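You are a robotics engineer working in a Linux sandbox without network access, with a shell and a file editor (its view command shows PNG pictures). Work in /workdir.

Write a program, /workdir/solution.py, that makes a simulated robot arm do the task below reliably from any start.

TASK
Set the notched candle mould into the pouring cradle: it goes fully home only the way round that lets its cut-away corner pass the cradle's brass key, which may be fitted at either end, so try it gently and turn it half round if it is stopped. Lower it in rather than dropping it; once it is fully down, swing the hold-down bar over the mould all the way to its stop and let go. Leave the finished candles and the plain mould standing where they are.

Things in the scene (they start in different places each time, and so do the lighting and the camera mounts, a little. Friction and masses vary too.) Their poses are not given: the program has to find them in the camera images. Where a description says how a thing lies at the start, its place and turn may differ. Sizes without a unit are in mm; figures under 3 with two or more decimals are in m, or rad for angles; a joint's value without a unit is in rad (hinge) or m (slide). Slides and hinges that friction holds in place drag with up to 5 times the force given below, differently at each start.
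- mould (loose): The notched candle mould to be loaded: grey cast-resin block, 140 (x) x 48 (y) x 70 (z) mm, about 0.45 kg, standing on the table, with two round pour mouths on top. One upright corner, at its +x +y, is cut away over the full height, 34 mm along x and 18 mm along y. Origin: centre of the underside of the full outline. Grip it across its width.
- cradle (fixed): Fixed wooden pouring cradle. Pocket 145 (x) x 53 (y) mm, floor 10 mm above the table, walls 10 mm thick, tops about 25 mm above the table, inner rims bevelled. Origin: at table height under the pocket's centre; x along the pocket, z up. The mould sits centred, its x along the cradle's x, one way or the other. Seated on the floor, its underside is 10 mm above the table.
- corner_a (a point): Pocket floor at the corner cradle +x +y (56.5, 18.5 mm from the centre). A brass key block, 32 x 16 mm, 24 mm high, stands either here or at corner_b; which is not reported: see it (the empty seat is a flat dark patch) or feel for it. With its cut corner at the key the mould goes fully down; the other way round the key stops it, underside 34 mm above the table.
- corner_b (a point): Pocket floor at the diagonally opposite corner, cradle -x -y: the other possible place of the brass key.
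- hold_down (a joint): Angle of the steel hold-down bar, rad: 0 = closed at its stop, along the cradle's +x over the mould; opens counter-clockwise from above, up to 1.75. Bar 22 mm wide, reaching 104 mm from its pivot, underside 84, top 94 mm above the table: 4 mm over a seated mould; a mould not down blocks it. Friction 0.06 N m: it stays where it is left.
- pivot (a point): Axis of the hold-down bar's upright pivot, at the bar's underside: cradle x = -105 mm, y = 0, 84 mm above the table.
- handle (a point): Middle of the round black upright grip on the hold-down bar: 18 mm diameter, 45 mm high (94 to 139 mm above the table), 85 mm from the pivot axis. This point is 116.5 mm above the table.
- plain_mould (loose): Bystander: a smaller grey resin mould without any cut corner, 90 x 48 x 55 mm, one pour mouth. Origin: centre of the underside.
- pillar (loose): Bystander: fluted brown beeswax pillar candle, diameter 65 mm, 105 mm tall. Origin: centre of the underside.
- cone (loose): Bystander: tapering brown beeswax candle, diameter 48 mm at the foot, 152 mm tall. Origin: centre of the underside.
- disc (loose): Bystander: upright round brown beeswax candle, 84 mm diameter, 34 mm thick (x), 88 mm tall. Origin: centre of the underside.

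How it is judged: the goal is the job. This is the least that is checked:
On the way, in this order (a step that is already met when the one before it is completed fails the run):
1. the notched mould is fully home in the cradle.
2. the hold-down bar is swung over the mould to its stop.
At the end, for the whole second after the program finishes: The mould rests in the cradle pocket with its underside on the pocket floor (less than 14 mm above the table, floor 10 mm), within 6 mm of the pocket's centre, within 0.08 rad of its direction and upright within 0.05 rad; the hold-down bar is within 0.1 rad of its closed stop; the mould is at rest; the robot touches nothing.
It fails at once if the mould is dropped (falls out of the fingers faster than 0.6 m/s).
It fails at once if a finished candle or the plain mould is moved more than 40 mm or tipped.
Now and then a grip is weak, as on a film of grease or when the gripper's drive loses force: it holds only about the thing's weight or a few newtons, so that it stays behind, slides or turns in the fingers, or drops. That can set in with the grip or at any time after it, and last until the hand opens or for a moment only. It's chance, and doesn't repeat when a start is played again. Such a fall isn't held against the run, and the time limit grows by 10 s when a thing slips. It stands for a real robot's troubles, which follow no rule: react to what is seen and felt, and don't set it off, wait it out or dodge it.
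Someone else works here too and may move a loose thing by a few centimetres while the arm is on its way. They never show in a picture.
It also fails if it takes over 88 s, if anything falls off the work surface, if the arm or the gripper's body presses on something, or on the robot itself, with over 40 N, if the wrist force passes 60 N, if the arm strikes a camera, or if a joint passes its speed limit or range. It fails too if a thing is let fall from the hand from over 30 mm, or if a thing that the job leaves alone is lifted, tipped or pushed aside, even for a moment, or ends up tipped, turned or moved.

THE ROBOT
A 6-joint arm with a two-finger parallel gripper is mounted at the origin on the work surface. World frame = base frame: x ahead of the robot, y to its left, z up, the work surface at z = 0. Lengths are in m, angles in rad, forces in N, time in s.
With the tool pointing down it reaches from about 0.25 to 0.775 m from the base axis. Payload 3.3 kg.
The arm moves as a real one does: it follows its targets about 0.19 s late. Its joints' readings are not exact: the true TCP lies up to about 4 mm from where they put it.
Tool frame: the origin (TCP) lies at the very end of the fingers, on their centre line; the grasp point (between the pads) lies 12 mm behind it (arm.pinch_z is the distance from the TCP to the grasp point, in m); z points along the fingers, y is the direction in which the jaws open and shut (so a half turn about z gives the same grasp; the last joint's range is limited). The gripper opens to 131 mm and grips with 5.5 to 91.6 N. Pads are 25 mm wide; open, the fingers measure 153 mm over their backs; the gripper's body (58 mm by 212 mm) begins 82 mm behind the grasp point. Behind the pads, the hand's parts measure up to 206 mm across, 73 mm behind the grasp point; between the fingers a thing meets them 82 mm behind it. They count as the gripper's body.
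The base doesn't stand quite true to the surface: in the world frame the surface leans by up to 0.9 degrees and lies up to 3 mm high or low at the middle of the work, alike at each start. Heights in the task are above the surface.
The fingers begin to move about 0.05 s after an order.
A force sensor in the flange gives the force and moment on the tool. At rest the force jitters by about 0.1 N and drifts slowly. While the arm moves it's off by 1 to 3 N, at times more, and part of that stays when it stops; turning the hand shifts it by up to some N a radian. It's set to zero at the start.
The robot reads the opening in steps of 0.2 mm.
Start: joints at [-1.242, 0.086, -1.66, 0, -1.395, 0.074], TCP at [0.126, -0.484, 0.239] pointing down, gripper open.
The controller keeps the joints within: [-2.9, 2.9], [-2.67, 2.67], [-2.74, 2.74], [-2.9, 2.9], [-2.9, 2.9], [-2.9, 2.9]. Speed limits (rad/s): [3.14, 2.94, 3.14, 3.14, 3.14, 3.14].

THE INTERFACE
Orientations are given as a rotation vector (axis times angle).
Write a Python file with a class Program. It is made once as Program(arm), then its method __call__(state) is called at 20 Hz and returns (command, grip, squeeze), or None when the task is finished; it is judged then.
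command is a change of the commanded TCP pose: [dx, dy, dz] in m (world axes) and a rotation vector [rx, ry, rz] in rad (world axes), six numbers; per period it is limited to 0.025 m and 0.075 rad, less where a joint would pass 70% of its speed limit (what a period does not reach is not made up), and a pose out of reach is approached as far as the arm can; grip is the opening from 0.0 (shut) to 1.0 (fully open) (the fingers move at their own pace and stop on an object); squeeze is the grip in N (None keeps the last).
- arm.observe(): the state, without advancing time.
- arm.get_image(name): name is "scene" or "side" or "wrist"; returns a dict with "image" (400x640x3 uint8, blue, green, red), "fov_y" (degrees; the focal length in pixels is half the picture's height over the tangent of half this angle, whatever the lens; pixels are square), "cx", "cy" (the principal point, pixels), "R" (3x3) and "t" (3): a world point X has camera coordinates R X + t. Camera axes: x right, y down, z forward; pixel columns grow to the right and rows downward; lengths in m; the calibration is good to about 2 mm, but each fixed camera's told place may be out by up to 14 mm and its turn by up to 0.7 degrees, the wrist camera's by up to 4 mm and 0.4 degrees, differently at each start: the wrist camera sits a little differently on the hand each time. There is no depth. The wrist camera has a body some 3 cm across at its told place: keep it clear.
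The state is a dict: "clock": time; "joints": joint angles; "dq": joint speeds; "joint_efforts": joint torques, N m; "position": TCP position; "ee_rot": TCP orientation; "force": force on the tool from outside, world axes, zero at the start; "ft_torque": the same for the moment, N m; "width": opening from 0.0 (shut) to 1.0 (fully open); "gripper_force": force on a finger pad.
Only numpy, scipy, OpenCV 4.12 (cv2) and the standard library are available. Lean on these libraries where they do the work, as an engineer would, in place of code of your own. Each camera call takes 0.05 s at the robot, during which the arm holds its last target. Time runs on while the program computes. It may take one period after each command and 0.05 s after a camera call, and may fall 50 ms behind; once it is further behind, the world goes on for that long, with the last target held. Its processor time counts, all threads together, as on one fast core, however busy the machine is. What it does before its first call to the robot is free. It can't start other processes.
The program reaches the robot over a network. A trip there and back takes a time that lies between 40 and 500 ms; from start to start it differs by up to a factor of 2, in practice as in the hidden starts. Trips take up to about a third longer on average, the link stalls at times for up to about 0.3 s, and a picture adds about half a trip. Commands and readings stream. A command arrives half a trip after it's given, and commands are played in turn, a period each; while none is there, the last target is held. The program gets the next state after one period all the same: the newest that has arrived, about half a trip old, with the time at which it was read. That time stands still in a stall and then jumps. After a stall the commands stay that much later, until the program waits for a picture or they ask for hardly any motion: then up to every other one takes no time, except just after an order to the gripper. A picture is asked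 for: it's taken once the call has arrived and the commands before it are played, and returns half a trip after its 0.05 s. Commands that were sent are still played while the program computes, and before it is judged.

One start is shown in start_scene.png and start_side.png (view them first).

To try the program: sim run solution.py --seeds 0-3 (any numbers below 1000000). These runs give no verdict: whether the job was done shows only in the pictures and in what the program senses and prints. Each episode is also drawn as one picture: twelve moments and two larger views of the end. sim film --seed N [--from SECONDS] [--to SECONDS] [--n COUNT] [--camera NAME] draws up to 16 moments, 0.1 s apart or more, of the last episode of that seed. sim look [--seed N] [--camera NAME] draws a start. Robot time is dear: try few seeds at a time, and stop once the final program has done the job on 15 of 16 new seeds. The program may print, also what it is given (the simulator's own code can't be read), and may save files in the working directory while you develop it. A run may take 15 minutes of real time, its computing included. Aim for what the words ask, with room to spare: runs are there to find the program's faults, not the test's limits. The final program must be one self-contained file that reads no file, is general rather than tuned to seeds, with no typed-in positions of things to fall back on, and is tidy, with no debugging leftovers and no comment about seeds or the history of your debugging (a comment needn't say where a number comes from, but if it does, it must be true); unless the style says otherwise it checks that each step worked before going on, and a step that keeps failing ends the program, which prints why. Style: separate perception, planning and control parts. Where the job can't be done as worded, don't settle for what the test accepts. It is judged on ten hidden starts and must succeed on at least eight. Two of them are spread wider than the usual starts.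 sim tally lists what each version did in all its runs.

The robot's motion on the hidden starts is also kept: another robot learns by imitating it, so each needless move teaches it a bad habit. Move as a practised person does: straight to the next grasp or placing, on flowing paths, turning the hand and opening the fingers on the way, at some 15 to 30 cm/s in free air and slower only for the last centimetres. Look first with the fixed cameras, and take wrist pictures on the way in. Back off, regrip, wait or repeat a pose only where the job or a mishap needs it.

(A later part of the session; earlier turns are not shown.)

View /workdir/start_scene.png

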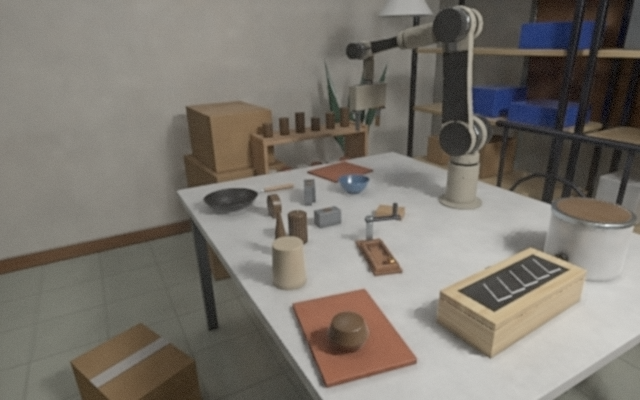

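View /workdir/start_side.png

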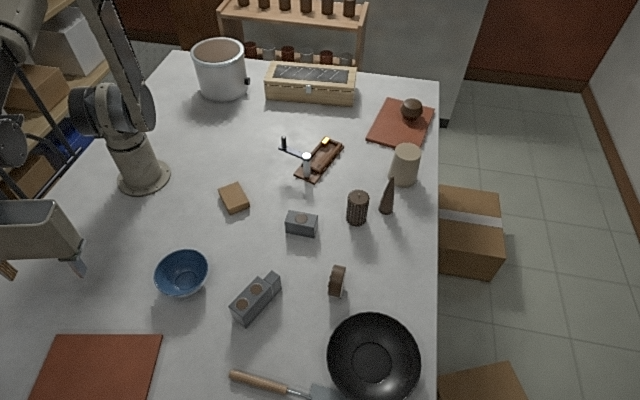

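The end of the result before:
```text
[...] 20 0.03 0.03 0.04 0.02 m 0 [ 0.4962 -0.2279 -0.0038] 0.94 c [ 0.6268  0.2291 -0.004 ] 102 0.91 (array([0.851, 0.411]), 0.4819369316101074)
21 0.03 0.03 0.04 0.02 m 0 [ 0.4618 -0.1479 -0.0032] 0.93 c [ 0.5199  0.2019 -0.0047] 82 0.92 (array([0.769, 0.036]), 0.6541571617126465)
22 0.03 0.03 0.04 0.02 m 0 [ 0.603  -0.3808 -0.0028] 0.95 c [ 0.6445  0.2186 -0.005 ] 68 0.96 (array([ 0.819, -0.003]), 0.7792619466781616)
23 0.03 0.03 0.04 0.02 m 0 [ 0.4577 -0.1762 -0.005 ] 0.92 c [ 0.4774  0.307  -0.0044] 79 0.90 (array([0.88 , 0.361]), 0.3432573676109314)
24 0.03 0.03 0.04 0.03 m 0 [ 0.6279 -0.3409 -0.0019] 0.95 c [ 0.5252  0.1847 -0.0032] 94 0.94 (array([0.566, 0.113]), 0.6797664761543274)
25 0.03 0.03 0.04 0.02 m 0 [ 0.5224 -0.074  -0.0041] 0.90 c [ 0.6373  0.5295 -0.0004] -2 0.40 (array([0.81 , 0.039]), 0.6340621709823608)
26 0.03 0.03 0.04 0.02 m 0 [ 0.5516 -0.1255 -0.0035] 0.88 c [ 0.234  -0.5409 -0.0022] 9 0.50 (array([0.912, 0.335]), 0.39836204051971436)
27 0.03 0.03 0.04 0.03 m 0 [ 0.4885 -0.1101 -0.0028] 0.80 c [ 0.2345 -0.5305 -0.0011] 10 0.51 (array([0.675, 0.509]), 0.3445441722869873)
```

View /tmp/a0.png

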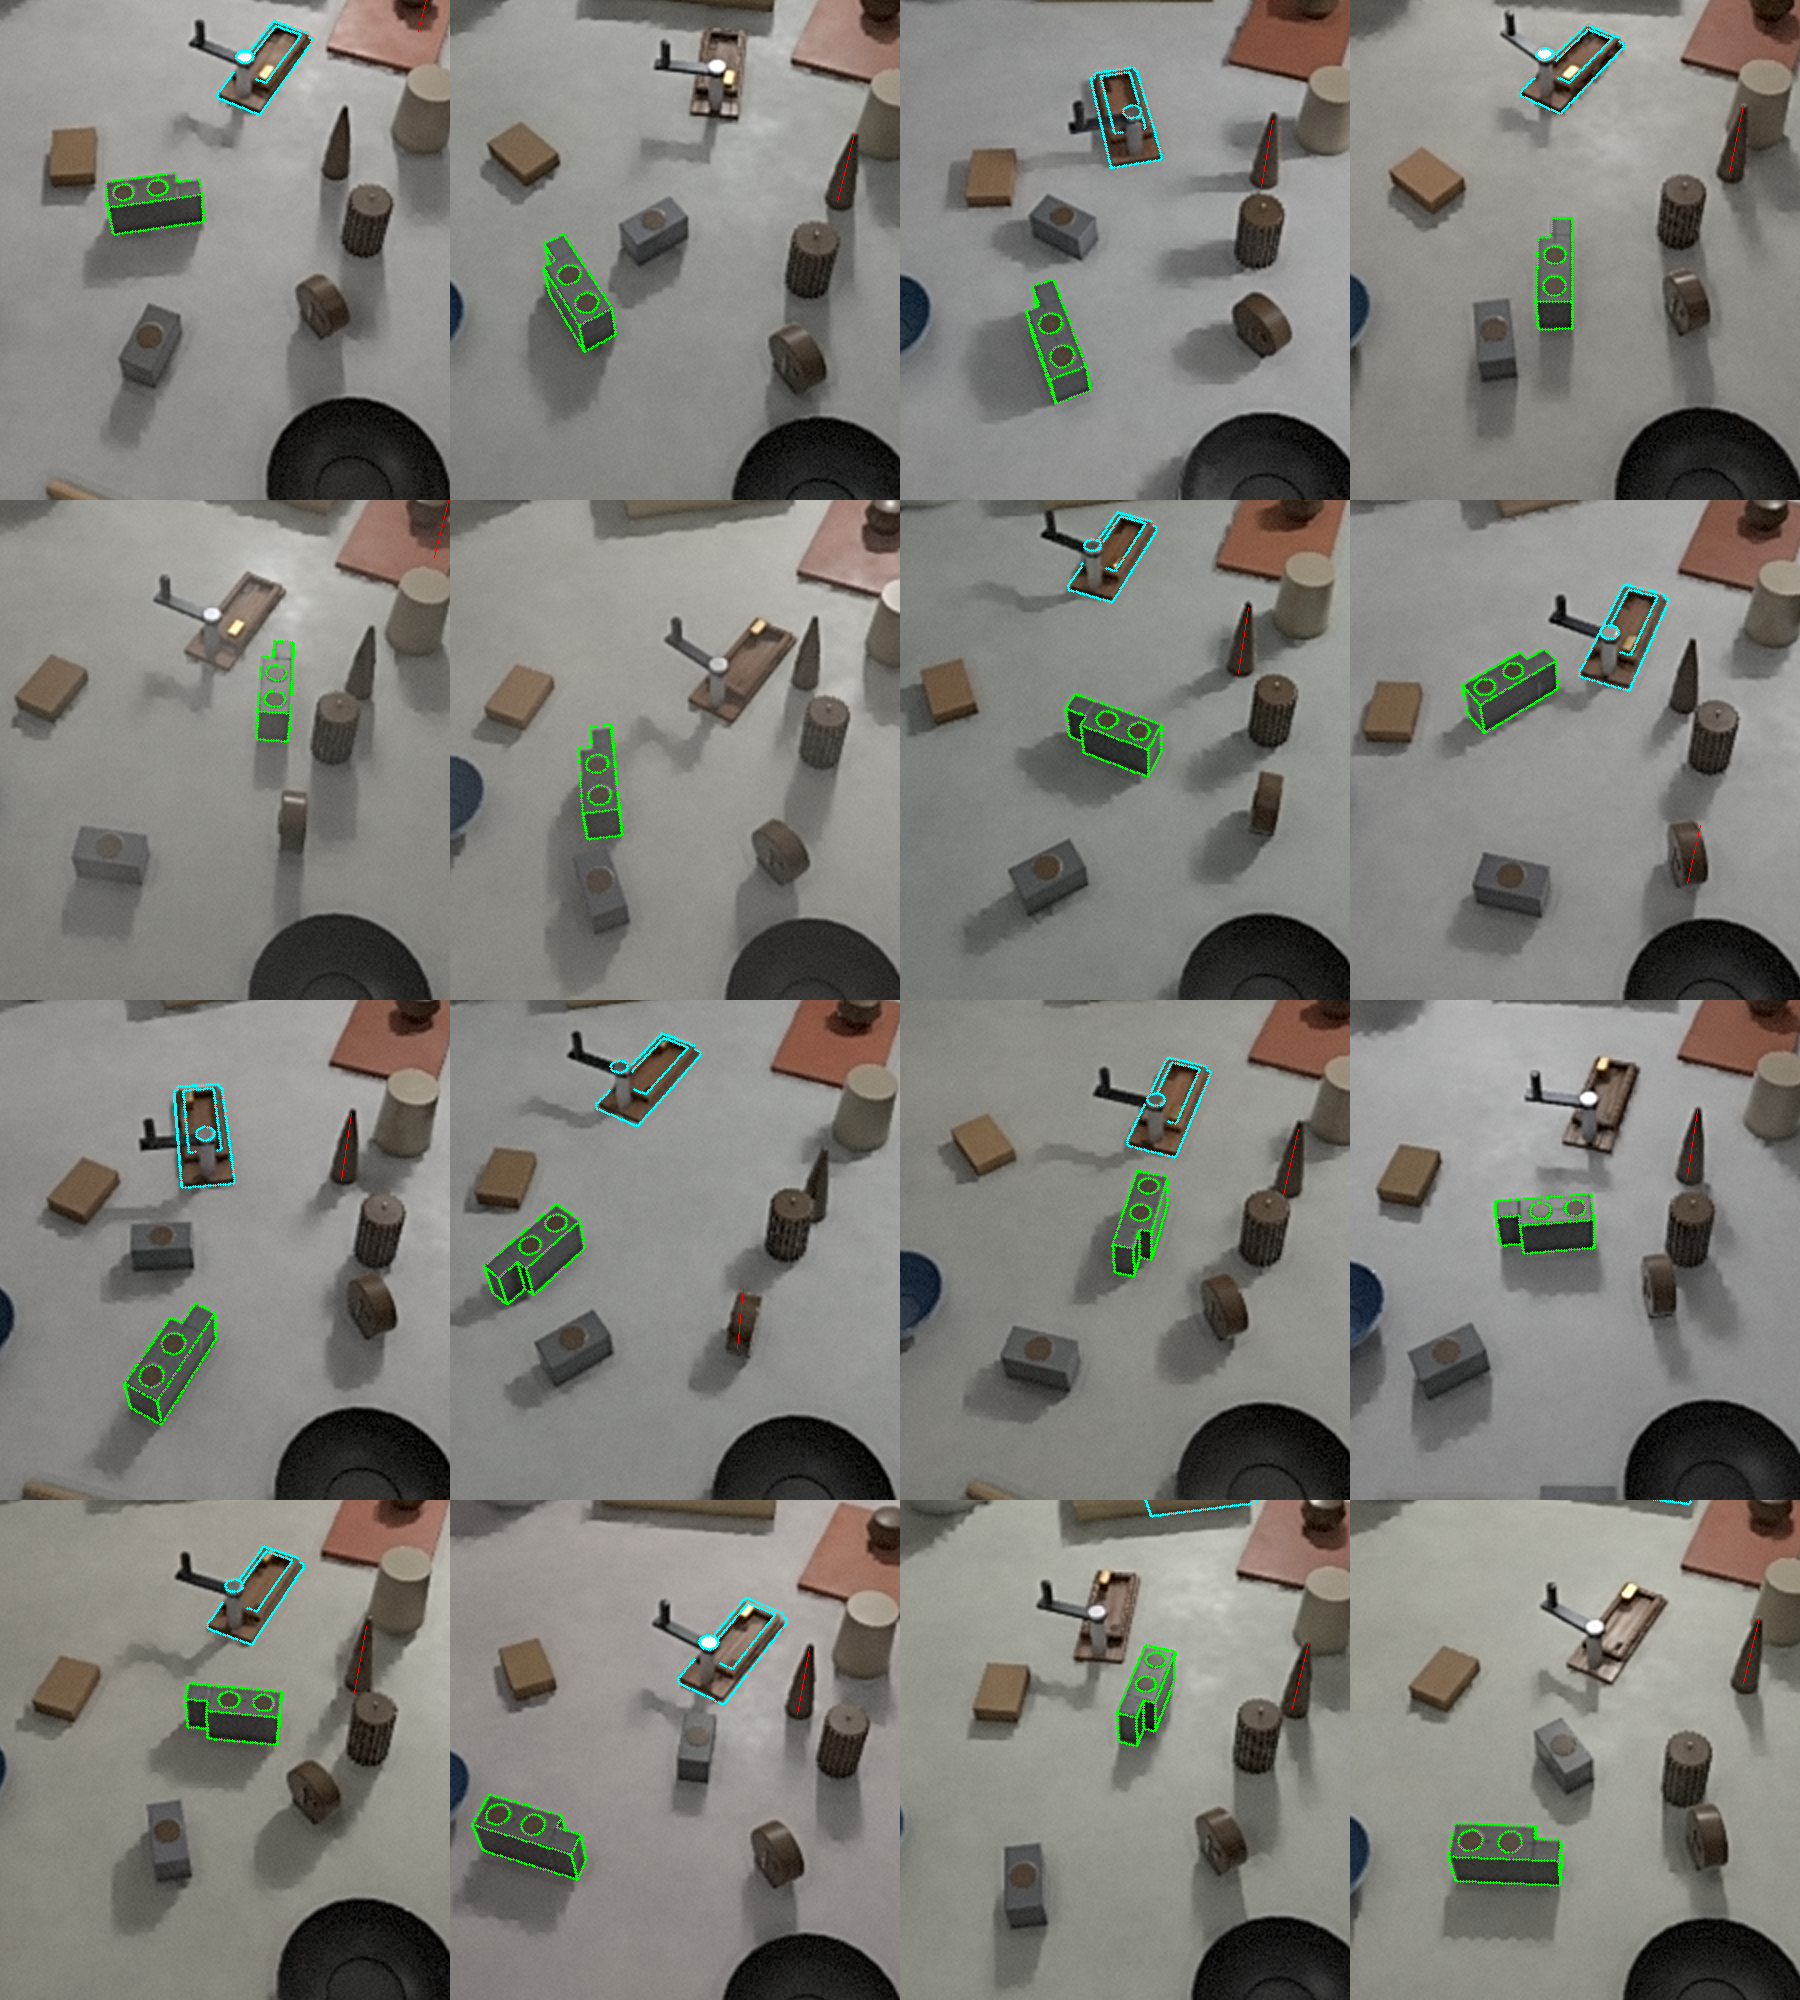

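```bash
cd /workdir; for s in $(seq 34 109); do p=$(sim look --seed $s --camera side | awk '{print $2}'); mv $p looks/side_$s.png; done; for s in $(seq 10 57); do p=$(sim look --seed $s --camera scene | awk '{print $2}'); mv $p looks/scene_$s.png; done
python3 - <<'E'
s=open('dev/p1.py').read()
s=s.replace("weights = np.where((np.abs(points) < half).all(1), 1.0, -1.0)","weights = np.where((np.abs(points) < half).all(1), 1.0, -2.0)")
s=s[:s.index('def find_candle')]+'''def find_candle(view, size, centre, half_span):
    """Place (x, y) and score of an upright, brown, round candle."""
    foot, top, height = size
    smooth = cv2.GaussianBlur(view.image, (3, 3), 0.6)
    red = redness(smooth)
    layers = np.dstack([np.log(smooth.sum(2) + 30), red])
    brown = red - np.median(red[::4, ::4]) > 0.05
    z = np.linspace(0.1, 0.9, 9) * height
    radius = (foot + (top - foot) * z / height)[:, None]
    for cell in (0.004, 0.001):
        grid = np.stack(np.meshgrid(*(np.arange(c - h, c + h, cell)
                                      for c, h in zip(centre, half_span))), -1).reshape(-1, 2)
        for level_z in z[[4, 6]]:
            core = view.project(np.c_[grid, np.full(len(grid), level_z)])
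            shown = view.shows(core)
            grid = grid[shown][brown[tuple(np.round(core[shown]).astype(int).T[::-1])]]
        if not len(grid):
            return None, 0.0
        across = (grid - view.eye[:2])[:, None, ::-1] * [1, -1]
        across /= np.linalg.norm(across, axis=2, keepdims=True)
        heights = np.broadcast_to(z, (len(grid), len(z)))
        inner, outer = (np.array([view.sample(view.project(np.dstack(
            [grid[:, None] + side * across * r, heights])), layers) for side in (-1, 1)])
            for r in (np.maximum(radius - 0.003, 0), radius + 0.004))
        contrast = np.maximum(outer - inner, 0)[..., 0].min(0)
        score = np.mean(contrast / (contrast + 0.2), 1)
        centre, half_span = grid[np.argmax(score)], (0.006, 0.006)
    return centre, float(score.max())
'''
open('dev/p1.py','w').write(s)
s=open('dev/t1.py').read()
s=s.replace("sorted(glob.glob('looks/side_*'))","[f'looks/side_{i}.png' for i in range(10,110)]")
s=s.replace("k.score),cone)","k.score),cone, pil, 'cone in m',apply(inv(m.pose),np.r_[cone[0],0])[:2],'in c',apply(inv(k.pose),np.r_[cone[0],0])[:2])")
s=s.replace(";t4=",";pil=find_candle(v,PILLAR,(.52,0),(.42,.6));t4=")
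s=s.replace("    out.append(im[220:720,400:850])","    cv2.line(im,*[tuple((v.project(np.r_[pil[0],z])*2).astype(int)) for z in (0,.105)],(255,0,255),1)\n    out.append(cv2.putText(cv2.resize(im[200:760,380:880],None,fx=.6,fy=.6,interpolation=cv2.INTER_AREA),str(i),(5,20),0,.6,(0,0,0)))")
s=s.replace("range(0,len(out),16)","range(0,len(out),36)").replace("b+16","b+36").replace("b//16","b//36").replace("%4","%6").replace("i+4","i+6").replace("len(o),4)","len(o),6)")
open('dev/t1.py','w').write(s)
E
export OMP_NUM_THREADS=1 OPENBLAS_NUM_THREADS=1; python3 dev/t1.py | sed 's/array//g' | cut -c1-230 | sed -E 's/(0\.[0-9]{3})[0-9]+/\1/g'
```

View /tmp/a0.png

```text
0 0.03 0.03 0.04 0.07 m 0 [ 0.496 -0.064 -0.003 ] 0.96 c [ 0.620  0.311 -0.002] 72 0.97 (([0.763, 0.079]), 0.814) (([ 0.817, -0.059]), 0.759) cone in m [0.299 0.042] in c [-0.176  -0.208]
1 0.03 0.03 0.04 0.07 m 0 [ 0.466 -0.218 -0.002] 0.92 c [ 0.259 -0.54    0.000] 11 0.46 (([0.819, 0.035]), 0.788) (([ 0.78 , -0.126]), 0.749) cone in m [-0.051  -0.431] in c [0.662 0.452]
2 0.03 0.03 0.04 0.07 m 0 [ 0.524 -0.281 -0.002] 0.90 c [ 0.535  0.189 -0.002] 110 0.93 (([0.787, 0.055]), 0.734) (([ 0.783, -0.074]), 0.789) cone in m [ 0.158 -0.396] in c [-0.212 -0.190]
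3 0.03 0.03 0.04 0.07 m 0 [ 0.573 -0.172 -0.002] 0.96 c [ 0.513  0.309 -0.001] 68 0.98 (([0.808, 0.091]), 0.683) (([ 0.737, -0.036]), 0.773) cone in m [ 0.211 -0.281] in c [-0.092 -0.354]
4 0.03 0.03 0.04 0.06 m 0 [ 0.654 -0.005 -0.001] 0.77 c [ 0.235 -0.532   0.000] 1 0.25 (([0.784, 0.049]), 0.763) (([ 0.751, -0.072]), 0.613) cone in m [ 0.041 -0.134] in c [0.562 0.567]
5 0.03 0.03 0.04 0.05 m 0 [ 0.503 -0.197  -0.003 ] 0.84 c [ 0.270 -0.529  0.000] 10 0.47 (([0.775, 0.065]), 0.789) (([0.888, 0.4  ]), 0.593) cone in m [ 0.165  -0.339] in c [0.597 0.501]
6 0.03 0.03 0.04 0.07 m 0 [ 0.573 -0.102 -0.005] 0.95 c [ 0.499  0.332 -0.003 ] 78 0.97 (([0.748, 0.072]), 0.738) (([ 0.803, -0.03 ]), 0.744) cone in m [-0.125 -0.212] in c [-0.201 -0.298]
7 0.03 0.03 0.04 0.05 m 0 [ 0.479 -0.026 -0.005] 0.94 c [ 0.638  0.155 -0.004] 79 0.94 (([0.746, 0.009]), 0.826) (([ 0.792, -0.092]), 0.737) cone in m [ 0.203 -0.176] in c [-0.124  -0.132]
8 0.03 0.03 0.04 0.06 m 0 [ 0.562 -0.308 -0.004] 0.91 c [ 0.510  0.131 -0.003] 106 0.92 (([0.755, 0.073]), 0.806) (([ 0.815, -0.066]), 0.776) cone in m [ 0.423 -0.057] in c [-0.124 -0.219]
9 0.03 0.03 0.04 0.07 m 0 [ 0.403 -0.171 -0.005] 0.94 c [ 0.487  0.270 -0.004] 69 0.94 (([0.791, 0.003]), 0.613) (([ 0.756, -0.088]), 0.626) cone in m [-0.34   0.255] in c [-0.142 -0.378]
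10 0.03 0.03 0.04 0.07 m 0 [ 0.614 -0.077 -0.001] 0.92 c [ 0.619  0.221 -0.002] 81 0.96 (([0.827, 0.06 ]), 0.766) (([ 0.792, -0.08 ]), 0.771) cone in m [-0.152  0.202] in c [-0.127  -0.230]
11 0.03 0.03 0.04 0.06 m 0 [ 0.547 -0.091 -0.001] 0.87 c [ 0.586  0.221 -0.002] 85 0.90 (([0.749, 0.075]), 0.820) (([ 0.758, -0.072]), 0.783) cone in m [-0.238 -0.107] in c [-0.131 -0.175 ]
12 0.03 0.03 0.04 0.06 m 0 [ 0.597 -0.058 -0.006 ] 0.97 c [ 0.594  0.247 -0.003] 73 0.94 (([0.78 , 0.053]), 0.730) (([ 0.804, -0.062]), 0.739) cone in m [-0.188 -0.101] in c [-0.131 -0.234]
13 0.03 0.03 0.04 0.07 m 0 [ 0.437 -0.296 -0.004] 0.96 c [ 0.661  0.126 -0.004] 68 0.88 (([0.771, 0.003]), 0.838) (([ 0.836, -0.076]), 0.743) cone in m [0.288  0.343] in c [-0.072 -0.148]
14 0.03 0.03 0.04 0.06 m 0 [ 0.613 -0.023 -0.002] 0.88 c [ 0.515  0.149 -0.002] -88 0.87 (([0.839, 0.014]), 0.734) (([ 0.784, -0.081]), 0.719) cone in m [-0.067   0.218] in c [0.146 0.319 ]
15 0.03 0.03 0.04 0.06 m 0 [ 0.541 -0.303 -0.006 ] 0.96 c [ 0.263 -0.551 -0.000] 12 0.45 (([0.839, 0.071]), 0.789) (([ 0.76 , -0.144]), 0.774) cone in m [0.342 0.334] in c [0.692 0.488]
16 0.03 0.03 0.04 0.06 m 0 [ 0.544 -0.288 -0.005] 0.90 c [ 0.540  0.138 -0.004 ] 98 0.86 (([0.813, 0.043]), 0.724) (([ 0.723, -0.067]), 0.668) cone in m [0.296 0.305] in c [-0.130 -0.257]
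17 0.03 0.03 0.04 0.06 m 0 [ 0.545 -0.047 -0.001] 0.78 c [ 0.569  0.285 -0.004] 73 0.96 (([0.855, 0.058]), 0.716) (([ 0.823, -0.037]), 0.675) cone in m [ 0.026 -0.326] in c [-0.132 -0.340]
18 0.03 0.03 0.04 0.07 m 5 [ 0.517  0.156 -0.000] 0.77 c [ 0.527  0.283 -0.002] 90 0.95 (([0.813, 0.037]), 0.822) (([ 0.779, -0.075]), 0.727) cone in m [-0.153 -0.279] in c [-0.244 -0.288 ]
19 0.03 0.03 0.04 0.06 m 0 [ 0.542 -0.177 -0.004] 0.89 c [ 0.597  0.262 -0.002] 85 0.91 (([0.769, 0.073]), 0.650) (([ 0.741, -0.026]), 0.698) cone in m [-0.31    0.132] in c [-0.172 -0.189 ]
20 0.03 0.03 0.04 0.05 m 0 [ 0.496 -0.227 -0.003] 0.94 c [ 0.626  0.229 -0.004 ] 102 0.91 (([0.792, 0.025]), 0.779) (([ 0.804, -0.096]), 0.696) cone in m [ 0.116 -0.371] in c [-0.233 -0.120]
21 0.03 0.03 0.04 0.06 m 0 [ 0.461 -0.147 -0.003] 0.93 c [ 0.519  0.201 -0.004] 82 0.92 (([0.769, 0.055]), 0.795) (([ 0.731, -0.08 ]), 0.768) cone in m [-0.112 -0.350] in c [-0.111 -0.266]
22 0.03 0.03 0.04 0.06 m 0 [ 0.603  -0.380 -0.002] 0.95 c [ 0.644  0.218 -0.005 ] 68 0.96 (([0.821, 0.003]), 0.734) (([ 0.785, -0.09 ]), 0.676) cone in m [-0.172 -0.406] in c [-0.133 -0.244]
23 0.03 0.03 0.04 0.05 m 0 [ 0.457 -0.176 -0.005 ] 0.92 c [ 0.477  0.307  -0.004] 79 0.90 (([ 0.785, -0.246]), 0.298) (([ 0.775, -0.23 ]), 0.373) cone in m [ 0.329 -0.061 ] in c [-0.485 -0.406]
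24 0.03 0.03 0.04 0.06 m 0 [ 0.627 -0.340 -0.001] 0.95 c [ 0.525  0.184 -0.003] 94 0.94 (([0.79 , 0.057]), 0.745) (([ 0.752, -0.079]), 0.744) cone in m [ 0.341 -0.260] in c [-0.146 -0.254]
25 0.03 0.03 0.04 0.07 m 0 [ 0.522 -0.074  -0.004] 0.90 c [ 0.234  -0.532  -0.000] 10 0.51 (([0.809, 0.047]), 0.823) (([ 0.813, -0.082]), 0.719) cone in m [ 0.310 -0.015] in c [0.668  0.468]
26 0.03 0.03 0.04 0.06 m 0 [ 0.551 -0.125 -0.003] 0.88 c [ 0.234  -0.540 -0.002] 9 0.50 (([ 0.512, -0.572]), 0.360) (([ 0.768, -0.245]), 0.553) cone in m [0.447 0.023] in c [ 0.269 -0.074]
27 0.03 0.03 0.04 0.06 m 0 [ 0.488 -0.110 -0.002] 0.80 c [ 0.639   0.262 -0.004] 77 0.90 (([0.749, 0.011]), 0.761) (([ 0.815, -0.124]), 0.666) cone in m [0.192  0.213] in c [-0.220 -0.163]
28 0.03 0.03 0.04 0.06 m 0 [ 0.620 -0.128 -0.002] 0.87 c [ 0.530  0.274 -0.002] 94 0.85 (([ 0.48 , -0.575]), 0.388) (([ 0.791, -0.043]), 0.673) cone in m [-0.399  0.243] in c [-0.844  0.105]
29 0.03 0.03 0.04 0.07 m 0 [ 0.624 -0.331  -0.006 ] 0.96 c [ 0.511  0.112 -0.002] 109 0.92 (([0.806, 0.045]), 0.684) (([ 0.801, -0.11 ]), 0.752) cone in m [-0.120 -0.4   ] in c [-0.159 -0.257 ]
30 0.03 0.03 0.04 0.05 m 0 [ 0.612 -0.294 -0.006] 0.91 c [ 0.593   0.099 -0.005] 85 0.82 (([ 0.571, -0.044]), 0.388) (([0.873, 0.388]), 0.487) cone in m [ 0.070 -0.243] in c [-0.145  0.009 ]
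31 0.03 0.03 0.04 0.07 m 0 [ 0.589 -0.125 -0.003] 0.88 c [ 0.640  0.220 -0.001] 97 0.86 (([0.803, 0.025]), 0.719) (([ 0.789, -0.063]), 0.668) cone in m [ 0.111 -0.236] in c [-0.213 -0.137]
32 0.03 0.03 0.04 0.07 m 0 [ 0.656 -0.146  -0.005] 0.96 c [ 0.561   0.242 -0.003] 94 0.95 (([0.823, 0.031]), 0.696) (([ 0.789, -0.11 ]), 0.755) cone in m [0.222 0.098] in c [-0.231  -0.245]
33 0.03 0.03 0.04 0.06 m 0 [ 0.517 -0.316  -0.003] 0.78 c [ 0.624  0.217  -0.003] 82 0.80 (([ 0.747, -0.304]), 0.333) (([0.641, 0.2  ]), 0.358) cone in m [-0.194 -0.121] in c [-0.5    -0.190]
34 0.03 0.03 0.04 0.06 m 0 [ 0.571 -0.312 -0.003] 0.94 c [ 0.670  0.128 -0.002] 69 0.93 (([0.773, 0.03 ]), 0.817) (([ 0.764, -0.116]), 0.764) cone in m [-0.377 -0.122] in c [-0.055 -0.130]
35 0.03 0.03 0.04 0.06 m 0 [ 0.431 -0.242  -0.002] 0.92 c [ 0.631  0.245 -0.003] 106 0.91 (([0.795, 0.089]), 0.761) (([ 0.78 , -0.102]), 0.746) cone in m [ 0.450 -0.196] in c [-0.196 -0.113]
36 0.03 0.03 0.04 0.06 m 0 [ 0.540 -0.124 -0.005] 0.94 c [ 0.484  0.164 -0.004] 100 0.94 (([ 0.768, -0.002]), 0.714) (([ 0.805, -0.099]), 0.611) cone in m [-0.183  -0.181] in c [-0.213 -0.250]
37 0.03 0.03 0.04 0.06 m 0 [ 0.500 -0.449 -0.004] 0.84 c [0.626 0.554 0.000] -0 0.62 (([0.816, 0.05 ]), 0.811) (([ 0.793, -0.058]), 0.700) cone in m [ 0.072 -0.586] in c [ 0.193 -0.503]
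38 0.03 0.03 0.04 0.05 m 0 [ 0.527  -0.272  -0.000] 0.91 c [ 0.264 -0.526  0.000] 11 0.42 (([ 0.767, -0.257]), 0.334) (([0.892, 0.475]), 0.246) cone in m [0.236 0.041] in c [0.543 0.171]
39 0.03 0.03 0.04 0.07 m 0 [ 0.531 -0.346 -0.006] 0.92 c [ 0.546  0.126 -0.003] 103 0.89 (([0.75 , 0.035]), 0.817) (([ 0.8  , -0.097]), 0.732) cone in m [-0.343 -0.274] in c [-0.135 -0.177]
40 0.03 0.03 0.04 0.06 m 0 [ 0.512  0.008 -0.005] 0.90 c [ 0.244 -0.525 -0.000] 9 0.45 (([0.83 , 0.031]), 0.654) (([ 0.751, -0.102]), 0.666) cone in m [-0.296  0.116] in c [0.664 0.459 ]
41 0.03 0.03 0.04 0.07 m 0 [ 0.671 -0.213 -0.003] 0.95 c [ 0.499  0.352 -0.003] 72 0.95 (([0.797, 0.04 ]), 0.804) (([ 0.801, -0.094]), 0.753) cone in m [ 0.240 -0.149] in c [-0.204 -0.379]
42 0.03 0.03 0.04 0.06 m 0 [ 0.547  -0.184 -0.005 ] 0.94 c [ 0.513  0.265 -0.003] 96 0.94 (([0.809, 0.048]), 0.812) (([ 0.801, -0.078]), 0.732) cone in m [-0.206 -0.283] in c [-0.246 -0.271]
43 0.03 0.03 0.04 0.06 m 0 [ 0.505 -0.435 -0.002] 0.91 c [ 0.229 -0.546 -0.002] 10 0.49 (([0.808, 0.018]), 0.551) (([ 0.797, -0.078]), 0.611) cone in m [0.344 0.422] in c [0.664 0.46  ]
44 0.03 0.03 0.04 0.07 m 0 [ 0.593  -0.114  -0.005] 0.95 c [ 0.263 -0.539  0.000] 11 0.46 (([ 0.758, -0.003]), 0.816) (([ 0.763, -0.111]), 0.774) cone in m [-0.141 -0.139] in c [0.587 0.432 ]
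45 0.03 0.03 0.04 0.07 m 0 [ 0.515 -0.028 -0.005] 0.90 c [ 0.626  0.157 -0.004] 75 0.92 (([0.743, 0.036]), 0.820) (([ 0.765, -0.122]), 0.733) cone in m [0.225 0.071] in c [-0.087 -0.144]
46 0.03 0.03 0.04 0.06 m 0 [ 0.577 -0.371 -0.004] 0.95 c [ 0.588  0.208 -0.004] 67 0.99 (([ 0.843, -0.009]), 0.755) (([ 0.783, -0.114]), 0.758) cone in m [-0.258 -0.367] in c [-0.1    -0.319]
47 0.03 0.03 0.04 0.07 m 0 [ 0.596 -0.113  -0.003] 0.88 c [ 0.517  0.189 -0.003] 110 0.91 (([0.764, 0.1  ]), 0.775) (([ 0.712, -0.079]), 0.785) cone in m [-0.017   0.270] in c [-0.169 -0.199]
48 0.03 0.03 0.04 0.05 m 0 [ 0.535 -0.107 -0.003 ] 0.93 c [ 0.648  0.327 -0.003] 91 0.89 (([0.81 , 0.074]), 0.763) (([ 0.733, -0.068]), 0.765) cone in m [-0.030  0.327] in c [-0.257 -0.155]
49 0.03 0.03 0.04 0.06 m 0 [ 0.540 -0.327 -0.005] 0.92 c [ 0.491  0.269 -0.004 ] 80 0.96 (([0.751, 0.052]), 0.744) (([ 0.741, -0.101]), 0.716) cone in m [-0.38   -0.210] in c [-0.169 -0.293]
50 0.03 0.03 0.04 0.06 m 0 [ 0.587 -0.116 -0.002] 0.86 c [ 0.605  0.136 -0.005] 101 0.84 (([0.778, 0.037]), 0.828) (([ 0.766, -0.114]), 0.714) cone in m [-0.111  0.217] in c [-0.129 -0.151]
51 0.03 0.03 0.04 0.05 m 0 [ 0.527 -0.060 -0.004] 0.96 c [ 0.687  0.102 -0.005 ] 82 0.89 (([0.801, 0.066]), 0.841) (([ 0.811, -0.08 ]), 0.709) cone in m [-0.163 -0.252] in c [-0.019 -0.117]
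52 0.03 0.03 0.04 0.07 m 0 [ 0.516 -0.324 -0.002] 0.96 c [ 0.603  0.217 -0.002] 74 0.97 (([0.805, 0.069]), 0.795) (([ 0.808, -0.079]), 0.787) cone in m [0.127 0.471 ] in c [-0.087 -0.234]
53 0.03 0.03 0.04 0.07 m 0 [ 0.525 -0.275 -0.004] 0.94 c [ 0.593   0.316 -0.003] 83 0.90 (([0.8  , 0.049]), 0.828) (([ 0.772, -0.095]), 0.734) cone in m [-0.178  0.386] in c [-0.241 -0.236]
54 0.03 0.03 0.04 0.06 m 0 [ 0.502  -0.271 -0.003] 0.94 c [ 0.508  0.210 -0.003] 113 0.92 (([0.81 , 0.041]), 0.719) (([ 0.769, -0.093]), 0.722) cone in m [ 0.313 -0.307] in c [-0.273 -0.211]
55 0.03 0.03 0.04 0.07 m 0 [ 0.559 -0.381 -0.003] 0.93 c [ 0.546  0.105 -0.002] 99 0.89 (([0.803, 0.061]), 0.764) (([ 0.809, -0.066]), 0.722) cone in m [0.094 0.496] in c [-0.085  -0.246]
56 0.03 0.03 0.04 0.07 m 0 [ 0.635 -0.233  -0.003] 0.96 c [ 0.582  0.327 -0.000] 82 0.93 (([0.809, 0.086]), 0.797) (([ 0.812, -0.051]), 0.748) cone in m [0.192 0.307] in c [-0.209 -0.256]
57 0.03 0.03 0.04 0.07 m 0 [ 0.499 -0.302 -0.003] 0.92 c [ 0.508  0.388 -0.001] 91 0.93 (([0.841, 0.024]), 0.804) (([ 0.75 , -0.045]), 0.771) cone in m [0.090 0.463] in c [-0.368 -0.328]
58 0.03 0.03 0.04 0.07 m 0 [ 0.551 -0.302 -0.005] 0.95 c [ 0.542  0.269 -0.003] 78 0.97 (([0.811, 0.028]), 0.763) (([ 0.827, -0.09 ]), 0.751) cone in m [-0.410 -0.086] in c [-0.180 -0.313]
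59 0.03 0.03 0.04 0.08 m 0 [ 0.603  0.003 -0.001] 0.89 c [ 0.612  0.311 -0.003 ] 78 0.97 (([0.808, 0.032]), 0.782) (([ 0.757, -0.069]), 0.729) cone in m [0.069 0.194] in c [-0.231 -0.250]
60 0.03 0.03 0.04 0.07 m 0 [ 0.548  -0.260 -0.003] 0.91 c [ 0.591  0.232 -0.004] 93 0.96 (([0.834, 0.049]), 0.706) (([ 0.8  , -0.092]), 0.771) cone in m [-0.416 -0.062] in c [-0.196  -0.232]
61 0.03 0.03 0.04 0.07 m 0 [ 0.423 -0.383 -0.004] 0.91 c [ 0.574  0.093 -0.004] 80 0.91 (([0.793, 0.033]), 0.814) (([ 0.737, -0.062]), 0.734) cone in m [-0.317  0.457] in c [-0.020 -0.225]
62 0.03 0.03 0.04 0.07 m 0 [ 0.542 -0.311 -0.003] 0.94 c [ 0.254 -0.541  0.000] 11 0.52 (([0.818, 0.05 ]), 0.770) (([ 0.745, -0.069]), 0.768) cone in m [ 0.250 -0.379] in c [0.67   0.467]
63 0.03 0.03 0.04 0.07 m 0 [ 0.559 -0.055  -0.002] 0.93 c [ 0.623   0.287 -0.001] 101 0.90 (([0.751, 0.063]), 0.708) (([ 0.772, -0.052]), 0.744) cone in m [ 0.224 -0.019] in c [-0.244 -0.084]
64 0.03 0.03 0.04 0.06 m 0 [ 0.499 -0.433 -0.005] 0.92 c [ 0.240 -0.527 -0.    ] 7 0.36 (([0.623, 0.081]), 0.360) (([ 0.822, -0.146]), 0.705) cone in m [0.249 0.466] in c [0.454  0.557]
65 0.03 0.03 0.04 0.06 m 0 [ 0.627 -0.250 -0.002] 0.84 c [ 0.524  0.245 -0.004] 94 0.82 (([ 0.476, -0.564]), 0.279) (([0.889, 0.413]), 0.391) cone in m [-0.169  0.304] in c [-0.804  0.105]
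66 0.03 0.03 0.04 0.06 m 0 [ 0.515 -0.071 -0.004] 0.92 c [ 0.556  0.228 -0.002] 69 0.96 (([0.779, 0.009]), 0.717) (([ 0.796, -0.13 ]), 0.768) cone in m [ 0.202 -0.187] in c [-0.125 -0.286]
67 0.03 0.03 0.04 0.06 m 0 [ 0.53   -0.269 -0.004] 0.90 c [ 0.314 -0.048 -0.000] 114 0.46 (([0.774, 0.046]), 0.791) (([ 0.77 , -0.125]), 0.771) cone in m [0.002 0.398] in c [-0.103 -0.457]
68 0.03 0.03 0.04 0.07 m 0 [ 0.509 -0.132 -0.005] 0.90 c [ 0.601  0.200 -0.004] 96 0.88 (([0.809, 0.086]), 0.789) (([0.879, 0.43 ]), 0.532) cone in m [-0.370  0.008] in c [-0.135 -0.194]
69 0.03 0.03 0.04 0.07 m 0 [ 0.649 -0.040 -0.003] 0.79 c [ 0.599  0.217 -0.004] 97 0.91 (([0.861, 0.007]), 0.717) (([ 0.771, -0.097]), 0.731) cone in m [0.173 0.129] in c [-0.238 -0.235]
70 0.03 0.03 0.04 0.06 m 0 [ 0.483  0.005 -0.005] 0.97 c [ 0.638  0.287 -0.003] 98 0.94 (([0.799, 0.086]), 0.728) (([ 0.795, -0.022]), 0.743) cone in m [-0.322  0.044 ] in c [-0.221 -0.131]
71 0.03 0.03 0.04 0.07 m 0 [ 0.585 -0.192 -0.001] 0.87 c [ 0.587  0.331 -0.003] 84 0.96 (([0.705, 0.033]), 0.816) (([ 0.753, -0.081]), 0.732) cone in m [ 0.234 -0.101] in c [-0.284 -0.148]
72 0.03 0.03 0.04 0.06 m 0 [ 0.558 -0.216 -0.002] 0.93 c [ 0.612  0.240 -0.003] 106 0.90 (([0.781, 0.038]), 0.728) (([ 0.75 , -0.071]), 0.693) cone in m [ 0.024 -0.337] in c [-0.241 -0.105]
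73 0.03 0.03 0.04 0.07 m 0 [ 0.587 -0.397 -0.002] 0.88 c [ 0.560  0.173 -0.004] 66 0.95 (([0.807, 0.022]), 0.807) (([ 0.783, -0.102]), 0.738) cone in m [ 0.456 -0.124] in c [-0.04   -0.286]
74 0.03 0.03 0.04 0.06 m 0 [ 0.481 -0.407 -0.004 ] 0.89 c [ 0.507  0.201 -0.004] 94 0.93 (([0.782, 0.014]), 0.819) (([ 0.739, -0.145]), 0.698) cone in m [-0.149  0.495] in c [-0.204 -0.261]
75 0.03 0.03 0.05 0.06 m 0 [ 0.460 -0.015  -0.001] 0.97 c [ 0.617  0.062 -0.001 ] 95 0.94 (([0.848, 0.009]), 0.837) (([ 0.747, -0.029]), 0.780) cone in m [-0.294  0.252] in c [-0.074 -0.224]
76 0.03 0.03 0.04 0.06 m 0 [ 0.595 -0.144 -0.002] 0.91 c [ 0.542  0.187 -0.003] 114 0.83 (([0.761, 0.037]), 0.751) (([ 0.775, -0.08 ]), 0.665) cone in m [-0.072  0.234] in c [-0.226 -0.138]
77 0.03 0.03 0.04 0.07 m 0 [ 0.424 -0.341 -0.004] 0.92 c [ 0.681  0.082 -0.003] 82 0.87 (([0.809, 0.029]), 0.812) (([ 0.783, -0.077]), 0.745) cone in m [0.036 0.533] in c [-0.035 -0.133]
78 0.03 0.03 0.04 0.06 m 0 [ 0.538 -0.262 -0.002 ] 0.88 c [ 0.373 -0.008 -0.000] 110 0.44 (([0.733, 0.08 ]), 0.824) (([ 0.724, -0.121]), 0.785) cone in m [-0.205  0.335] in c [-0.041 -0.368]
79 0.03 0.03 0.04 0.06 m 0 [ 0.589 -0.197 -0.003] 0.83 c [ 0.583  0.312 -0.003] 89 0.88 (([0.795, 0.041]), 0.780) (([ 0.805, -0.065]), 0.735) cone in m [-0.013  0.314 ] in c [-0.267 -0.216]
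80 0.03 0.03 0.04 0.06 m 0 [ 0.515 -0.325 -0.003] 0.90 c [ 0.585  0.116 -0.005] 85 0.86 (([ 0.829, -0.019]), 0.742) (([ 0.784, -0.118]), 0.663) cone in m [-0.034 -0.437] in c [-0.115 -0.253]
81 0.03 0.03 0.04 0.07 m 0 [ 0.475 -0.408 -0.005] 0.96 c [ 0.513  0.232 -0.001] 90 0.94 (([0.789, 0.061]), 0.821) (([ 0.813, -0.062]), 0.756) cone in m [0.376  0.420] in c [-0.169 -0.276]
82 0.03 0.03 0.04 0.05 m 0 [ 0.578 -0.395 -0.004] 0.92 c [ 0.204 -0.545 -0.001] 9 0.50 (([ 0.781, -0.003]), 0.776) (([ 0.693, -0.061]), 0.642) cone in m [-0.333 -0.289] in c [0.656 0.441]
83 0.03 0.03 0.04 0.06 m 0 [ 0.516 -0.034 -0.004] 0.92 c [ 0.544  0.191 -0.004] 69 0.93 (([0.721, 0.073]), 0.777) (([ 0.744, -0.056]), 0.644) cone in m [0.229 0.024] in c [-0.048 -0.207]
84 0.03 0.03 0.04 0.07 m 0 [ 0.475  -0.320 -0.003] 0.92 c [ 0.268 -0.532 -0.000] 14 0.44 (([0.75 , 0.106]), 0.811) (([ 0.76 , -0.019]), 0.773) cone in m [ 0.358 -0.359] in c [0.619 0.506]
85 0.03 0.03 0.04 0.06 m 0 [ 0.507 -0.058  -0.003] 0.96 c [ 0.627  0.278  -0.002] 80 0.93 (([0.843, 0.072]), 0.720) (([ 0.796, -0.123]), 0.772) cone in m [-0.238 -0.269] in c [-0.164 -0.249]
86 0.03 0.03 0.04 0.06 m 0 [ 0.586 -0.087 -0.003] 0.92 c [0.446  0.541 0.000] 173 0.45 (([0.853, 0.057]), 0.791) (([ 0.809, -0.102]), 0.764) cone in m [-0.273  0.130] in c [-0.466  0.427]
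87 0.03 0.03 0.04 0.05 m 0 [ 0.672 -0.217 -0.003] 0.83 c [ 0.650  0.154 -0.005] 85 0.82 (([0.636, 0.105]), 0.342) (([0.868, 0.372]), 0.507) cone in m [-0.266 -0.183] in c [-0.050  0.010]
88 0.03 0.03 0.04 0.06 m 0 [ 0.581 -0.100 -0.005] 0.95 c [ 0.562  0.263 -0.004] 67 0.91 (([ 0.83 , -0.005]), 0.635) (([ 0.833, -0.086]), 0.677) cone in m [0.246 0.102] in c [-0.145 -0.349]
89 0.03 0.03 0.05 0.07 m 0 [ 0.605 -0.119 -0.002 ] 0.86 c [ 0.505  0.358 -0.003] 84 0.93 (([0.744, 0.043]), 0.808) (([ 0.776, -0.07 ]), 0.719) cone in m [-0.085  0.196] in c [-0.287 -0.271 ]
90 0.03 0.03 0.04 0.06 m 0 [ 0.526 -0.329 -0.003 ] 0.92 c [ 0.253 -0.537  0.000] 8 0.39 (([ 0.827, -0.005]), 0.825) (([ 0.756, -0.093]), 0.745) cone in m [-0.361  0.254] in c [0.643 0.444]
91 0.03 0.03 0.04 0.06 m 0 [ 0.588 -0.166 -0.005] 0.96 c [ 0.513  0.172 -0.003] 112 0.92 (([0.829, 0.049]), 0.771) (([ 0.709, -0.06 ]), 0.734) cone in m [-0.313 -0.079] in c [-0.233  -0.246]
92 0.03 0.03 0.04 0.07 m 0 [ 0.587 -0.12   -0.005] 0.97 c [ 0.599  0.216 -0.002] 79 0.96 (([0.784, 0.101]), 0.736) (([ 0.82 , -0.027]), 0.762) cone in m [0.226 0.190] in c [-0.079 -0.202]
93 0.03 0.03 0.04 0.07 m 0 [ 0.457 -0.378 -0.002] 0.94 c [ 0.592  0.180 -0.001] 110 0.93 (([0.811, 0.1  ]), 0.804) (([0.788, 0.003]), 0.764) cone in m [0.481 0.349] in c [-0.149 -0.179]
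94 0.03 0.03 0.04 0.06 m 0 [ 0.552 -0.358 -0.004] 0.94 c [ 0.598  0.139 -0.003] 69 0.94 (([0.802, 0.009]), 0.776) (([ 0.348, -0.036]), 0.591) cone in m [-0.443 -0.003] in c [-0.051 -0.236]
95 0.03 0.03 0.04 0.06 m 0 [ 0.460 -0.182 -0.000] 0.95 c [0.468 0.568 0.001 ] 17 0.53 (([0.816, 0.041]), 0.808) (([ 0.743, -0.091]), 0.782) cone in m [ 0.109 -0.404] in c [ 0.180 -0.605]
96 0.03 0.03 0.04 0.05 m 0 [ 0.478  -0.361 -0.003] 0.83 c [ 0.568  0.204 -0.003] 78 0.91 (([0.571, 0.176]), 0.194) (([ 0.814, -0.244]), 0.355) cone in m [-0.265  0.476] in c [-0.027 -0.008]
97 0.03 0.03 0.04 0.06 m 0 [ 0.631 -0.227 -0.003] 0.92 c [ 0.517  0.213 -0.003] 106 0.89 (([0.576, 0.088]), 0.369) (([ 0.811, -0.108]), 0.737) cone in m [0.312 0.071] in c [-0.136 -0.023]
98 0.03 0.03 0.04 0.06 m 0 [ 0.551 -0.038 -0.000] 0.90 c [ 0.579  0.292  -0.002] 73 0.93 (([0.754, 0.054]), 0.826) (([ 0.808, -0.121]), 0.781) cone in m [-0.200  0.096] in c [-0.177 -0.236 ]
99 0.03 0.03 0.04 0.06 m 0 [ 0.458 -0.264  -0.005] 0.92 c [ 0.555  0.202 -0.004] 91 0.93 (([0.851, 0.075]), 0.740) (([ 0.765, -0.079]), 0.745) cone in m [-0.512 -0.079] in c [-0.131 -0.293]
100 0.03 0.03 0.04 0.07 m 0 [ 0.524 -0.188 -0.003] 0.95 c [ 0.605  0.289 -0.002] 89 0.95 (([0.829, 0.074]), 0.744) (([ 0.775, -0.098]), 0.775) cone in m [-0.393  0.081 ] in c [-0.213 -0.225]
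101 0.03 0.03 0.04 0.07 m 0 [ 0.480 -0.170 -0.002] 0.92 c [ 0.677  0.128 -0.004] 98 0.90 (([ 0.809, -0.027]), 0.818) (([ 0.746, -0.106]), 0.743) cone in m [ 0.051 -0.354] in c [-0.171 -0.109]
102 0.03 0.03 0.04 0.06 m 0 [ 0.546 -0.174  -0.004] 0.95 c [ 0.521  0.202 -0.004] 82 0.95 (([0.815, 0.09 ]), 0.818) (([ 0.715, -0.07 ]), 0.736) cone in m [-0.335 -0.170] in c [-0.068 -0.306]
103 0.03 0.03 0.04 0.07 m 0 [ 0.657 -0.037  -0.004] 0.92 c [ 0.535  0.341 -0.002] 80 0.95 (([0.765, 0.058]), 0.787) (([ 0.782, -0.054]), 0.731) cone in m [-0.012 -0.142] in c [-0.24  -0.275]
```

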